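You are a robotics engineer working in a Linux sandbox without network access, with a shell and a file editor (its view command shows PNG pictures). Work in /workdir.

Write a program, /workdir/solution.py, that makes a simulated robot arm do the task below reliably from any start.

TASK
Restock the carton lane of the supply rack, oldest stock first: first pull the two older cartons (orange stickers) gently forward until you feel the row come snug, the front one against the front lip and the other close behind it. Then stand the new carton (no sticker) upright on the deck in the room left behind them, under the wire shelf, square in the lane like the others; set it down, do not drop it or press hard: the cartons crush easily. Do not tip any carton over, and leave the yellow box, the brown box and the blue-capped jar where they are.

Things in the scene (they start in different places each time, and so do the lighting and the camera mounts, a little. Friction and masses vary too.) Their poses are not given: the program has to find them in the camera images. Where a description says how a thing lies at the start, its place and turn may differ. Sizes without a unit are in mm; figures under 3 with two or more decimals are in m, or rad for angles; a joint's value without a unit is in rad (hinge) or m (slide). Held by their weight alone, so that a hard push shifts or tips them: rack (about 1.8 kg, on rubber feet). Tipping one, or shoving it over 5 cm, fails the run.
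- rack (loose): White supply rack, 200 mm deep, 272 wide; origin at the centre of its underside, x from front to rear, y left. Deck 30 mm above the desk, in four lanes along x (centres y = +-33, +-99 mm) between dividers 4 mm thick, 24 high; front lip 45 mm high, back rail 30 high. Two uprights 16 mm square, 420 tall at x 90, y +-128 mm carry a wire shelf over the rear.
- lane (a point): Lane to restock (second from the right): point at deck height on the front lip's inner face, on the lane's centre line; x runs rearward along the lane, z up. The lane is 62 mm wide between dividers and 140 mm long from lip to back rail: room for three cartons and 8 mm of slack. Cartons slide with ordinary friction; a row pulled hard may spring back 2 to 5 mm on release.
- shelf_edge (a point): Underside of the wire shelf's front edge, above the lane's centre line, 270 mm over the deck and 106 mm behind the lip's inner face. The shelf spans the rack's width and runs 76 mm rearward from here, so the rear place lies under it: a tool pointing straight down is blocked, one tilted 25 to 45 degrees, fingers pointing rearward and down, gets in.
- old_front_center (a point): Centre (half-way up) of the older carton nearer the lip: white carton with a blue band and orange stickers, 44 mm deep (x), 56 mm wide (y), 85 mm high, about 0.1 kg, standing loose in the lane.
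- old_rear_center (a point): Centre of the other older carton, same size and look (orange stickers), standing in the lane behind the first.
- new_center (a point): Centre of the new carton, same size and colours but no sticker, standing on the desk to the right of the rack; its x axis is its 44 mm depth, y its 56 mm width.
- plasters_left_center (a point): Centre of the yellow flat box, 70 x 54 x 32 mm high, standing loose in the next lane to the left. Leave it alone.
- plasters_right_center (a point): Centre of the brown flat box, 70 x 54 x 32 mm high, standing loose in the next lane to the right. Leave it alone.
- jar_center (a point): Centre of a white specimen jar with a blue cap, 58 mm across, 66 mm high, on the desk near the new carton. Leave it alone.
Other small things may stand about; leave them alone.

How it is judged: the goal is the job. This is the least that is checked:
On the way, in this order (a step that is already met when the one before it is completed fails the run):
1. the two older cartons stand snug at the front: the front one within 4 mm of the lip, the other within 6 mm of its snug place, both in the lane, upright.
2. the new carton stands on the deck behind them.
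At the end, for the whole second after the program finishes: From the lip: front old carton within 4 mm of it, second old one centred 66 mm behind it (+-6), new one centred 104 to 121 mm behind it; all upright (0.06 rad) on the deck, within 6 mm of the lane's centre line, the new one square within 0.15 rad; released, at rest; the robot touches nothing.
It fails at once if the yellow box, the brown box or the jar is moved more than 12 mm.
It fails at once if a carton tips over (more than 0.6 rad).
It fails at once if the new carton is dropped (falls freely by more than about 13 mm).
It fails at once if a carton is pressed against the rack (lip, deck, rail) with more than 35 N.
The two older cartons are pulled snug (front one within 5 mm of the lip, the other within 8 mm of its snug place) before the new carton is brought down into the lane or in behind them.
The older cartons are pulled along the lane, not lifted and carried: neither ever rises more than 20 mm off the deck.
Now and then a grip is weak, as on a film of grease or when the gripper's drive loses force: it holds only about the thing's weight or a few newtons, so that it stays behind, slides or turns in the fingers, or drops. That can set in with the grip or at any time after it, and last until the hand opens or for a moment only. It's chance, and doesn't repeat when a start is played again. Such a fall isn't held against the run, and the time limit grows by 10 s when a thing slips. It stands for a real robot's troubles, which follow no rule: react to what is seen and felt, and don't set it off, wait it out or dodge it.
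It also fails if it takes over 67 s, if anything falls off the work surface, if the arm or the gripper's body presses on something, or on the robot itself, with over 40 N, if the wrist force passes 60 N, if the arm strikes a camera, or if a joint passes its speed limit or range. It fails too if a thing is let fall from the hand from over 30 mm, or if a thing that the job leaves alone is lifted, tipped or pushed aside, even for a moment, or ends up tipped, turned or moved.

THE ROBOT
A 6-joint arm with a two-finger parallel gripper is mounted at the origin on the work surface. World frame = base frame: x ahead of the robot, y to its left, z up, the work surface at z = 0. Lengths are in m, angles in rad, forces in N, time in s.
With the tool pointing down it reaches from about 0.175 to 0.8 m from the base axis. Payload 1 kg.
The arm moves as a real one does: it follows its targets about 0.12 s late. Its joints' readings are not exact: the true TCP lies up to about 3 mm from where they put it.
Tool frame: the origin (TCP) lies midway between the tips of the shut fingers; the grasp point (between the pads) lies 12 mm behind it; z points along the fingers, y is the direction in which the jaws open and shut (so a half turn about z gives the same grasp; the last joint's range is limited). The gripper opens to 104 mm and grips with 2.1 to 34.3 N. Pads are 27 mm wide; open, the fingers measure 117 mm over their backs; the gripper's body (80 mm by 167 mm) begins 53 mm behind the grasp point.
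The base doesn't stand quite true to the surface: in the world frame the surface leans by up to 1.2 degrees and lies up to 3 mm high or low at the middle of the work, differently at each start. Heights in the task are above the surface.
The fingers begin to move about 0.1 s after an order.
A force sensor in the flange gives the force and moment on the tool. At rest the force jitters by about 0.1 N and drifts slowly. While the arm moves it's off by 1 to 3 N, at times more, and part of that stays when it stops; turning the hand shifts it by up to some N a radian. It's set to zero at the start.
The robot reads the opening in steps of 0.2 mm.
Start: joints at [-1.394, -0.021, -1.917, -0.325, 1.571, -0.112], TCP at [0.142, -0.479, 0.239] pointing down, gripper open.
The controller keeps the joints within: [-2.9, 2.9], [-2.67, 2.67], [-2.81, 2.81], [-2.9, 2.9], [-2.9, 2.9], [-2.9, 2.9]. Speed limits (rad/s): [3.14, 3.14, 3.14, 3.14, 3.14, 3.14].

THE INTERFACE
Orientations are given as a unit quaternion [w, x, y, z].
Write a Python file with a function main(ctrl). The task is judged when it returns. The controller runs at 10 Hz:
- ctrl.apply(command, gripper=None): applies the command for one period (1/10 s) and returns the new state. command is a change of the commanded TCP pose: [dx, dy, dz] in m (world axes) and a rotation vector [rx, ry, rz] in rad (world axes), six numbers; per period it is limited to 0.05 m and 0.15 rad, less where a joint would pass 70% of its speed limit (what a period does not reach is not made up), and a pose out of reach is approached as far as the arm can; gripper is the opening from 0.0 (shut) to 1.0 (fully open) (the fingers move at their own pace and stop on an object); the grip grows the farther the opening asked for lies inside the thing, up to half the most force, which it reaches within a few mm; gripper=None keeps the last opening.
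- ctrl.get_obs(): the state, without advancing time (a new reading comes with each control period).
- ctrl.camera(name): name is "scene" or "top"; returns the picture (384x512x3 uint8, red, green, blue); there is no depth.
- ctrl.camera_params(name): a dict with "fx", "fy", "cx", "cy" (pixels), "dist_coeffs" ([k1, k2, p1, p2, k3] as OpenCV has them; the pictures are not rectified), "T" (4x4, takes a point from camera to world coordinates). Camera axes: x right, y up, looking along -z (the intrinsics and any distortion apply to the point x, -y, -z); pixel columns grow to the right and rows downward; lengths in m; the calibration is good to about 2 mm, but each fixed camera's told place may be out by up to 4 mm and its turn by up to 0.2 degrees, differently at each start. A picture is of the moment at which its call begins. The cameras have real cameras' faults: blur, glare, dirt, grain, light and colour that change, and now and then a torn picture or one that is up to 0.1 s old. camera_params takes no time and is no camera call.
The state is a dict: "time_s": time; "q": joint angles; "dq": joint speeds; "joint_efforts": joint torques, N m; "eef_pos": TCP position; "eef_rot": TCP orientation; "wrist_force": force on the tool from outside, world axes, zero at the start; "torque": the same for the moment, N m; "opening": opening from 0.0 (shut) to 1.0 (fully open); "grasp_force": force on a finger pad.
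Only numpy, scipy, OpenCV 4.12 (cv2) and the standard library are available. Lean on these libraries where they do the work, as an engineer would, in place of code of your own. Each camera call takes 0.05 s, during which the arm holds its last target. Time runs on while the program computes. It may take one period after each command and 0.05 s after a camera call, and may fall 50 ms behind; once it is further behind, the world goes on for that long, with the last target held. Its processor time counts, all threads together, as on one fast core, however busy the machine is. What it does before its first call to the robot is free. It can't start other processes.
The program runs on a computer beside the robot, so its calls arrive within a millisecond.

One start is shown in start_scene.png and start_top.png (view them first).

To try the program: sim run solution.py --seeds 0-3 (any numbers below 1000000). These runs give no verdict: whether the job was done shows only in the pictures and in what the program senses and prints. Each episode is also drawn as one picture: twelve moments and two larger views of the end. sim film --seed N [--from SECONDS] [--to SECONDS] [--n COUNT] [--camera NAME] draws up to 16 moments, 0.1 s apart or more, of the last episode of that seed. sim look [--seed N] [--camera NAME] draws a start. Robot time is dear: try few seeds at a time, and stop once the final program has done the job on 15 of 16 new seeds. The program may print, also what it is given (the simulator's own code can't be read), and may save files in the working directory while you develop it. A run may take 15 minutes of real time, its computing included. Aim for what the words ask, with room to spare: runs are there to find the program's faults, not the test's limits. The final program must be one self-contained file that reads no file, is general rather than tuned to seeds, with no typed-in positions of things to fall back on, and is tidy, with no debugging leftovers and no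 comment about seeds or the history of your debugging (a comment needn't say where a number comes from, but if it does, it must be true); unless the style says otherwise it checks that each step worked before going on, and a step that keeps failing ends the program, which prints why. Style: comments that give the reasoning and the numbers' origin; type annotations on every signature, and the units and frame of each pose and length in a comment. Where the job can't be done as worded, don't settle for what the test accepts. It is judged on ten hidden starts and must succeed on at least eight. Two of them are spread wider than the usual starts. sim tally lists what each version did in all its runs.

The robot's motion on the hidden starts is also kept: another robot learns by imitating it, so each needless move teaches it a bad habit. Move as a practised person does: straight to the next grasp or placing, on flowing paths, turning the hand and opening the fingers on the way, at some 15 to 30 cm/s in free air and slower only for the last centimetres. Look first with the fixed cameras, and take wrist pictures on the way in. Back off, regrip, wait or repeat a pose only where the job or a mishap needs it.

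View /workdir/start_scene.png

View /workdir/start_top.png

```bash
cd /workdir; ls -la; sim --help; sim run --help; sim look --help; sim film --help; nproc; python3 -V
```

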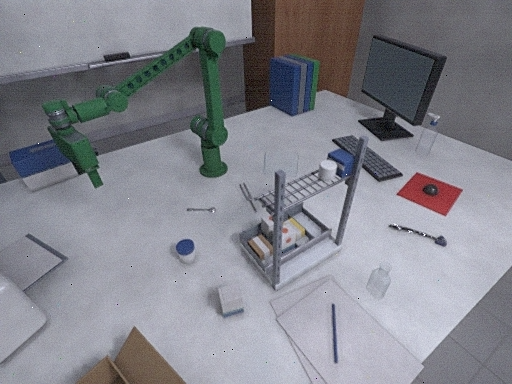

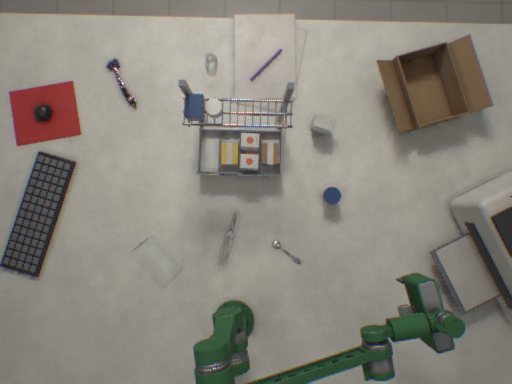

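```text
total 616
drwxr-xr-x  3 agent agent   4096 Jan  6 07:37 .
drwxr-xr-x 23 root  root    4096 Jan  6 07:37 ..
drwxr-xr-x  2 agent agent   4096 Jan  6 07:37 pics
-rw-r--r--  1 agent agent 365028 Jan  1  1970 start_scene.png
-rw-r--r--  1 agent agent 249112 Jan  1  1970 start_top.png
usage: sim [-h] {run,look,film,tally} ...

positional arguments:
  {run,look,film,tally}

options:
  -h, --help            show this help message and exit
usage: sim run [-h] [--seeds SEEDS] [--film] program

positional arguments:
  program

options:
  -h, --help     show this help message and exit
  --seeds SEEDS
  --film
usage: sim look [-h] [--seed SEED] [--camera CAMERA]

options:
  -h, --help       show this help message and exit
  --seed SEED
  --camera CAMERA
usage: sim film [-h] [--seed SEED] [--from START] [--to STOP] [--n N]
                [--camera CAMERA]

options:
  -h, --help       show this help message and exit
  --seed SEED
  --from START
  --to STOP
  --n N
  --camera CAMERA
4
Python 3.13.15
```

```bash
cd /workdir; mkdir -p dev data; cat > dev/grab.py <<'E'
import numpy as np, cv2, pickle, os, time
def main(ctrl):
    d={}
    for c in ("top","scene"):
        d[c]=[ctrl.camera(c) for _ in range(5)]
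        d[c+"_p"]=ctrl.camera_params(c)
    d["obs"]=ctrl.get_obs()
    n=len(os.listdir("/workdir/data"))
    k=int(abs(d["top_p"]["T"][0][3]*1e7))
    pickle.dump(d,open(f"/workdir/data/s_{k}.pkl","wb"))
    print(k)
    print(d["top_p"],d["scene_p"],d["obs"])
E
time sim run dev/grab.py --seeds 0-1; ls data pics; sim tally
```

```text
seed 0: ran (1.8 s)
  peaks (forces smoothed over 0.04 s; joint_speed as a share of its limit): {'wrist_N': 0.27, 'joint_speed': 0.0}
  printed:
    4043758
    {'fx': 391.672, 'fy': 391.672, 'cx': 253.02800000000002, 'cy': 173.652, 'dist_coeffs': array([0., 0., 0., 0., 0.]), 'T': array([[-0.00593397,  0.99725469, -0.07380973,  0.40437584],
           [-0.99994372, -0.00656674, -0.00833321, -0.07661036],
           [-0.00879503,  0.07375613,  0.99723752,  1.32549889],
           [ 0.        ,  0.        ,  0.        ,  1.        ]])} {'fx': 278.93333333333334, 'fy': 278.93333333333334, 'cx': 255.76666666666668, 'cy': 191.76666666666668, 'dist_coeffs': array([0., 0., 0., 0., 0.]), 'T': array([[ 0.56661389, -0.53261599,  0.62870416,  1.04087335],
           [ 0.82390447,  0.35565614, -0.44123705, -0.44810345],
           [ 0.01140741,  0.7680032 ,  0.6403444 ,  0.75502662],
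           [ 0.        ,  0.        ,  0.        ,  1.        ]])} {'time_s': 0.5, 'q': array([-1.39171192, -0.01919308, -1.92026845, -0.32026533,  1.57229785,
           -0.11181641]), 'dq': array([-5.57416196e-05, -4.85577167e-05, -1.58651620e-03,  2.66937648e-03,
            6.44733881e-04, -5.61641339e-04]), 'joint_efforts': array([-0.02416295, -8.39080236,  9.13265842, -1.80692988,  0.01617014,
            0.02665338]), 'eef_pos': array([ 0.14330257, -0.47679988,  0.2351619 ]), 'eef_rot': array([-0.00396773,  0.80211443, -0.59714889, -0.00314471]), 'wrist_force': array([-0.0266211 , -0.52151222,  0.16985096]), 'torque': array([-0.00481724, -0.01820022,  0.00477017]), 'grasp_force': 0.0, 'opening': 0.9999132446500868}
seed 1: ran (1.8 s)
  peaks (forces smoothed over 0.04 s; joint_speed as a share of its limit): {'wrist_N': 0.01, 'joint_speed': 0.0}
  printed:
    4111896
    {'fx': 391.672, 'fy': 391.672, 'cx': 253.02800000000002, 'cy': 173.652, 'dist_coeffs': array([0., 0., 0., 0., 0.]), 'T': array([[-2.02102706e-02,  9.97529543e-01, -6.72781949e-02,
             4.11189629e-01],
           [-9.99795676e-01, -2.01383391e-02,  1.74726737e-03,
            -5.05602597e-02],
           [ 3.88079721e-04,  6.72997611e-02,  9.97732726e-01,
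             1.34683779e+00],
           [ 0.00000000e+00,  0.00000000e+00,  0.00000000e+00,
             1.00000000e+00]])} {'fx': 278.93333333333334, 'fy': 278.93333333333334, 'cx': 255.76666666666668, 'cy': 191.76666666666668, 'dist_coeffs': array([0., 0., 0., 0., 0.]), 'T': array([[ 0.59173154, -0.48305997,  0.64537342,  1.05438035],
           [ 0.8061269 ,  0.35818768, -0.47102123, -0.46088806],
           [-0.0036333 ,  0.79897099,  0.60135859,  0.71135444],
           [ 0.        ,  0.        ,  0.        ,  1.        ]])} {'time_s': 0.5, 'q': array([-1.39375823, -0.02060109, -1.92028276, -0.32019222,  1.56904604,
           -0.11185762]), 'dq': array([-9.74717595e-05, -8.73826191e-04, -9.11611867e-04, -2.65530902e-03,
            2.56534000e-03, -1.02101344e-03]), 'joint_efforts': array([ 7.33695900e-01, -1.05567973e+01,  9.14378112e+00, -1.79435724e+00,
           -7.61745748e-03,  8.40755092e-03]), 'eef_pos': array([ 0.14165751, -0.47715235,  0.23583972]), 'eef_rot': array([-0.00233304,  0.80152228, -0.59794848, -0.00377031]), 'wrist_force': array([ 0.1389372 , -0.04401683,  0.20946463]), 'torque': array([ 0.00118292, -0.00467087,  0.016703  ]), 'grasp_force': 0.0, 'opening': 0.9999132446500868}
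2 run
data:
s_4043758.pkl
s_4111896.pkl

pics:
version 1, dev/grab.py: 2 runs, on seeds 0-1; peak wrist force 0 N, highest fall 0 mm, largest shift of a thing to be left alone 0 mm
The program as it stands hasn't run.

real	0m5.725s
user	0m0.017s
sys	0m0.017s
```

```bash
cd /workdir; sed -i '/print(d\["top_p"\]/d' dev/grab.py; sim run dev/grab.py --seeds 2-11 | grep -E "seed|^    [0-9]" | paste - - > dev/map.txt; cat dev/map.txt; mv data/s_4043758.pkl data/0.pkl; mv data/s_4111896.pkl data/1.pkl; awk '{gsub(":","",$2); print "mv data/s_"$NF".pkl data/"$2".pkl"}' dev/map.txt | sh; ls data
cat > dev/view.py <<'E'
import pickle,numpy as np,cv2
for cam,box,s in (("top",(150,50,390,230),3),("scene",(150,120,400,340),3)):
  for g in range(2):
    t=[]
    for i in range(g*6,g*6+6):
        d=pickle.load(open(f"data/{i}.pkl","rb"))
        im=np.median(d[cam],0).astype(np.uint8)[box[1]:box[3],box[0]:box[2],::-1]
        t.append(cv2.resize(im,None,fx=s,fy=s,interpolation=cv2.INTER_CUBIC))
    cv2.imwrite(f"dev/{cam}{g}.png",np.vstack([np.hstack(t[:3]),np.hstack(t[3:])]))
E
python3 dev/view.py
```

View /workdir/dev/top0.png

View /workdir/dev/scene0.png

```text
seed 2: ran (1.8 s)	    3938166
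seed 3: ran (1.8 s)	    3850626
seed 4: ran (1.8 s)	    4054233
seed 5: ran (1.8 s)	    3982951
seed 6: ran (1.8 s)	    4449449
seed 7: ran (1.8 s)	    3737307
seed 8: ran (1.8 s)	    4291702
seed 9: ran (1.8 s)	    4150936
seed 10: ran (1.8 s)	    4429500
seed 11: ran (1.8 s)	    3853807
0.pkl
1.pkl
10.pkl
11.pkl
2.pkl
3.pkl
4.pkl
5.pkl
6.pkl
7.pkl
8.pkl
9.pkl
```

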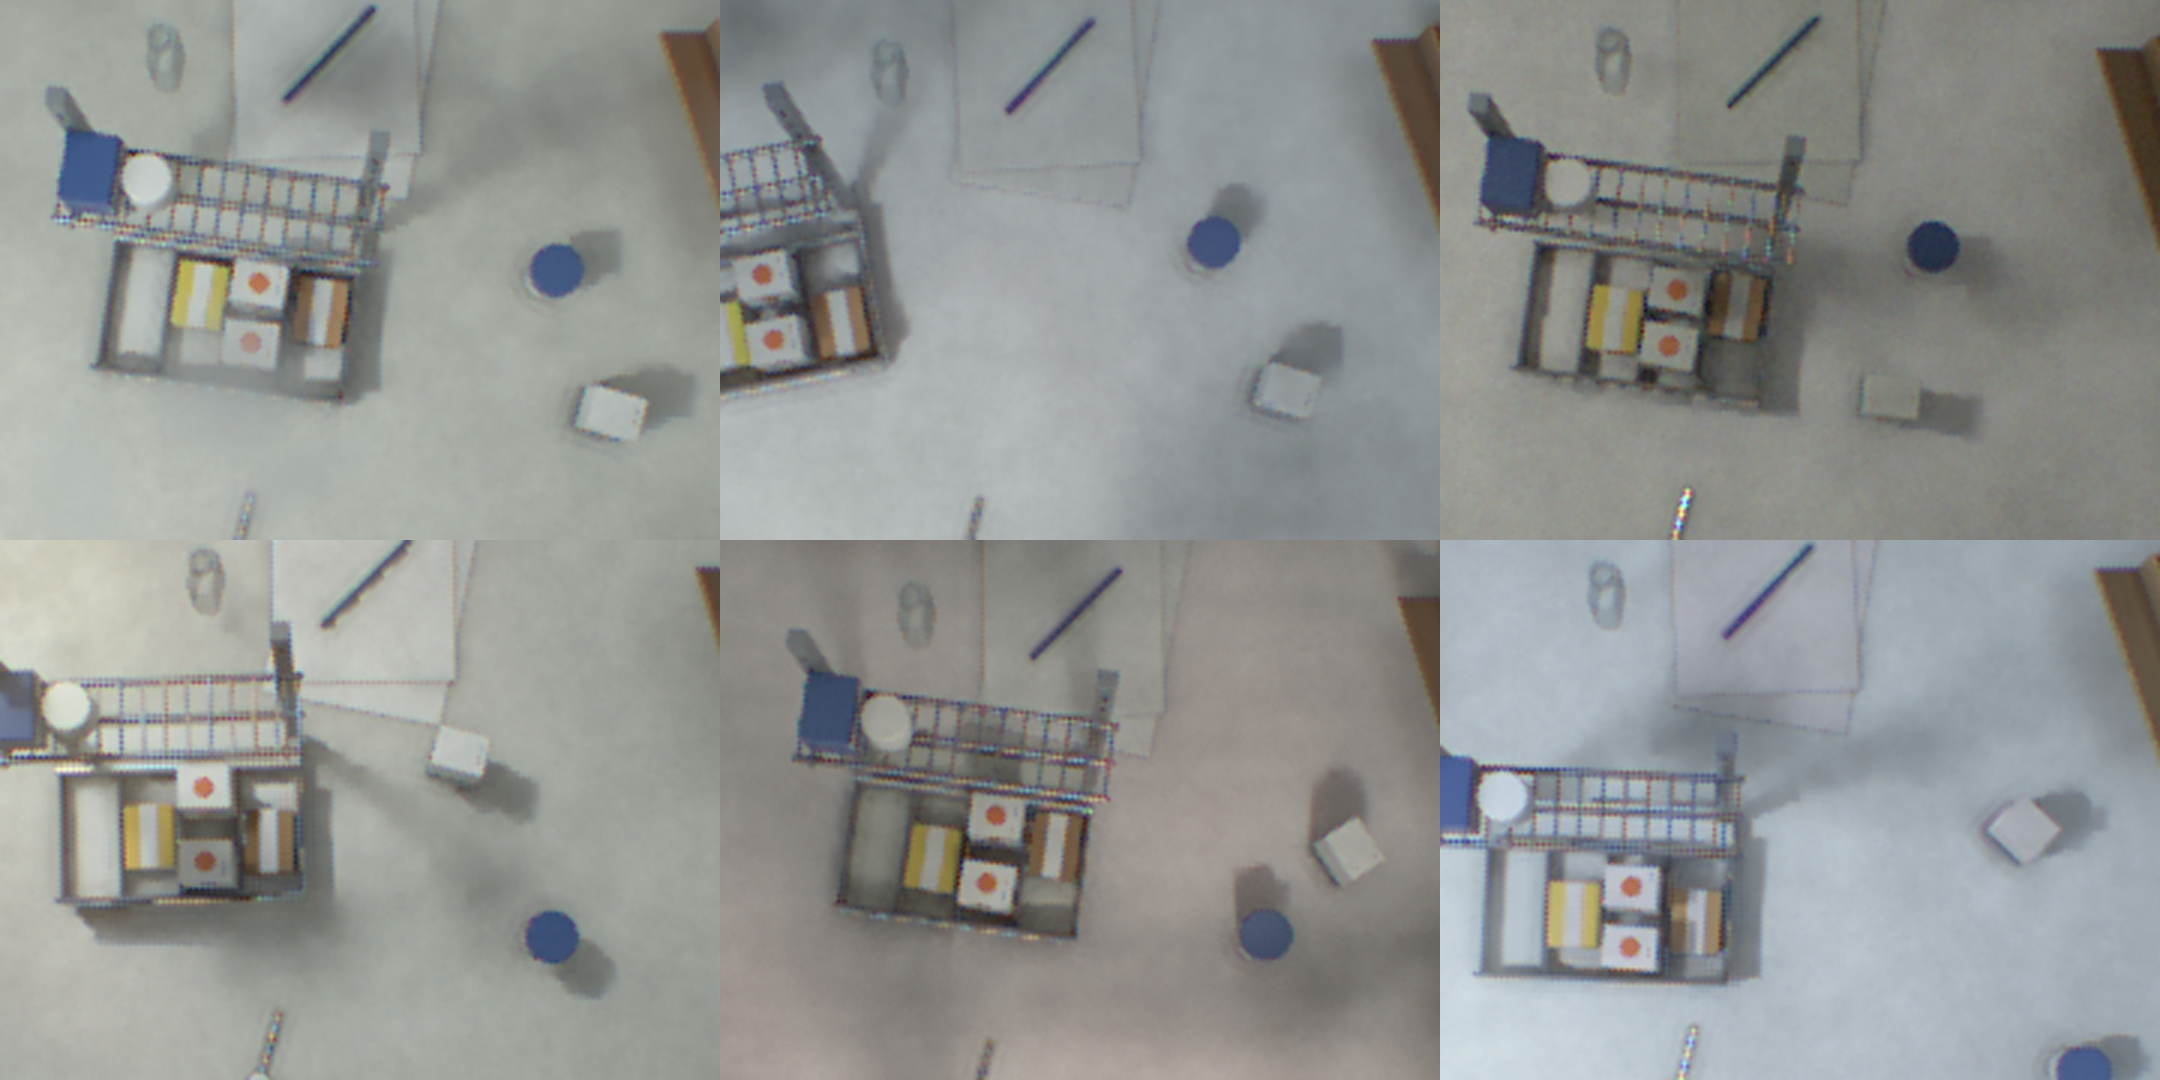

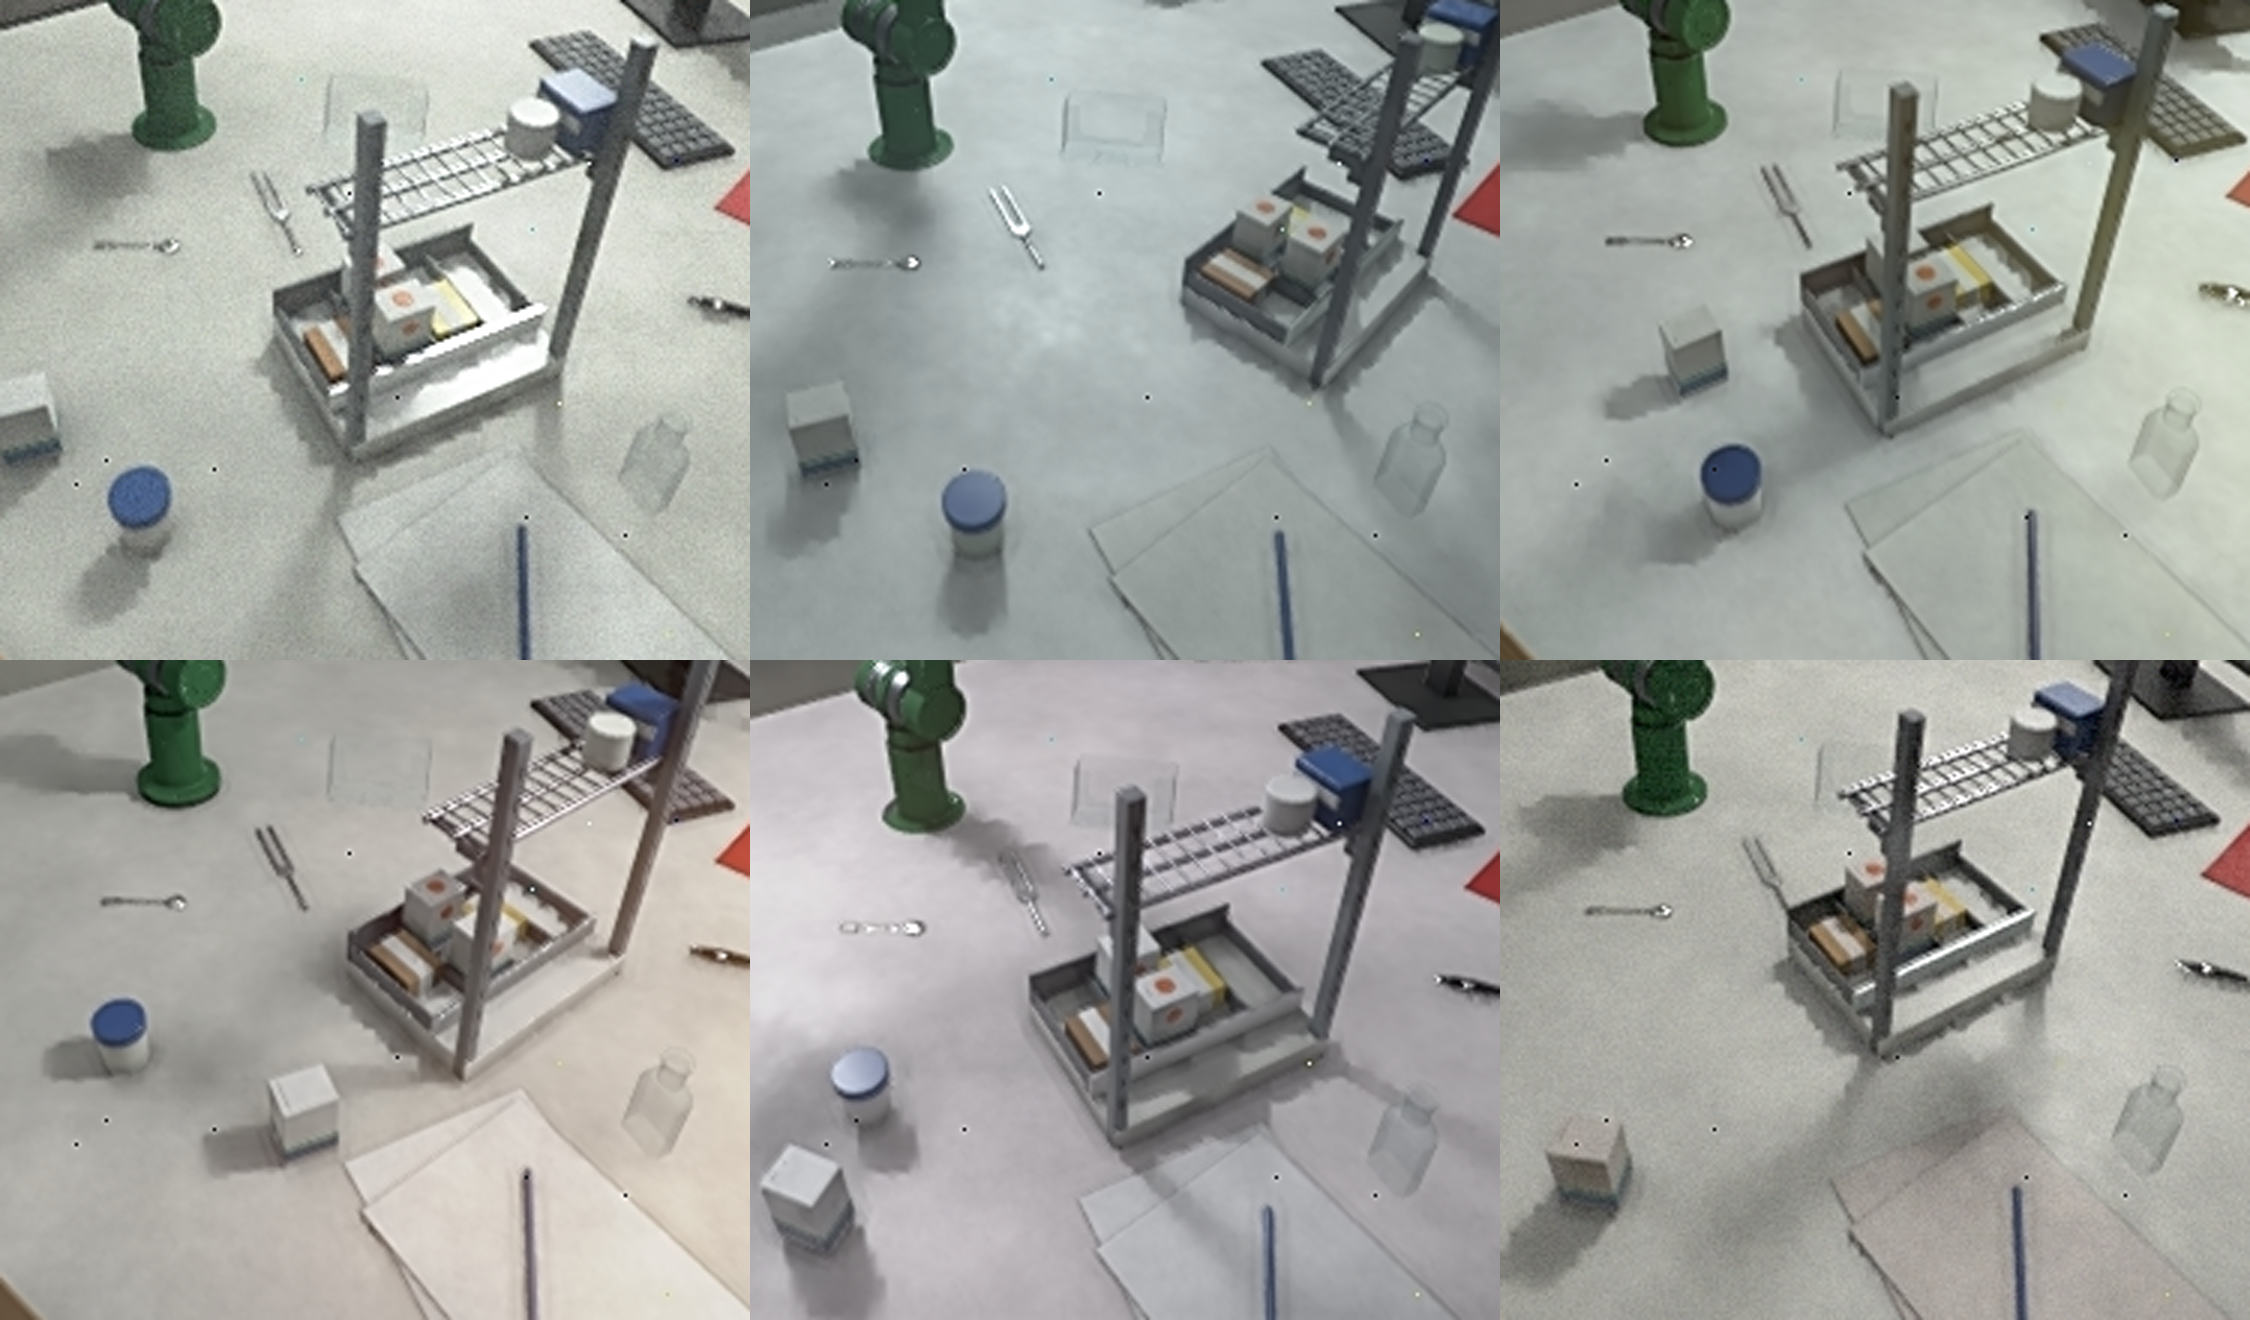

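```bash
cd /workdir; cat > dev/view2.py <<'E'
import pickle,numpy as np,cv2
t=[]
for i,cam,box in ((3,"top",(145,80,275,190)),(3,"scene",(230,190,360,300)),(1,"scene",(280,160,410,270)),(3,"scene",(170,220,300,330))):
    d=pickle.load(open(f"data/{i}.pkl","rb"))
    im=np.mean(d[cam],0).astype(np.uint8)[box[1]:box[3],box[0]:box[2],::-1]
    t.append(cv2.resize(im,None,fx=7,fy=7,interpolation=cv2.INTER_CUBIC))
cv2.imwrite(f"dev/z.png",np.vstack([np.hstack(t[:2]),np.hstack(t[2:])]))
E
python3 dev/view2.py
```

View /workdir/dev/z.png

View /workdir/dev/top1.png

View /workdir/dev/scene1.png

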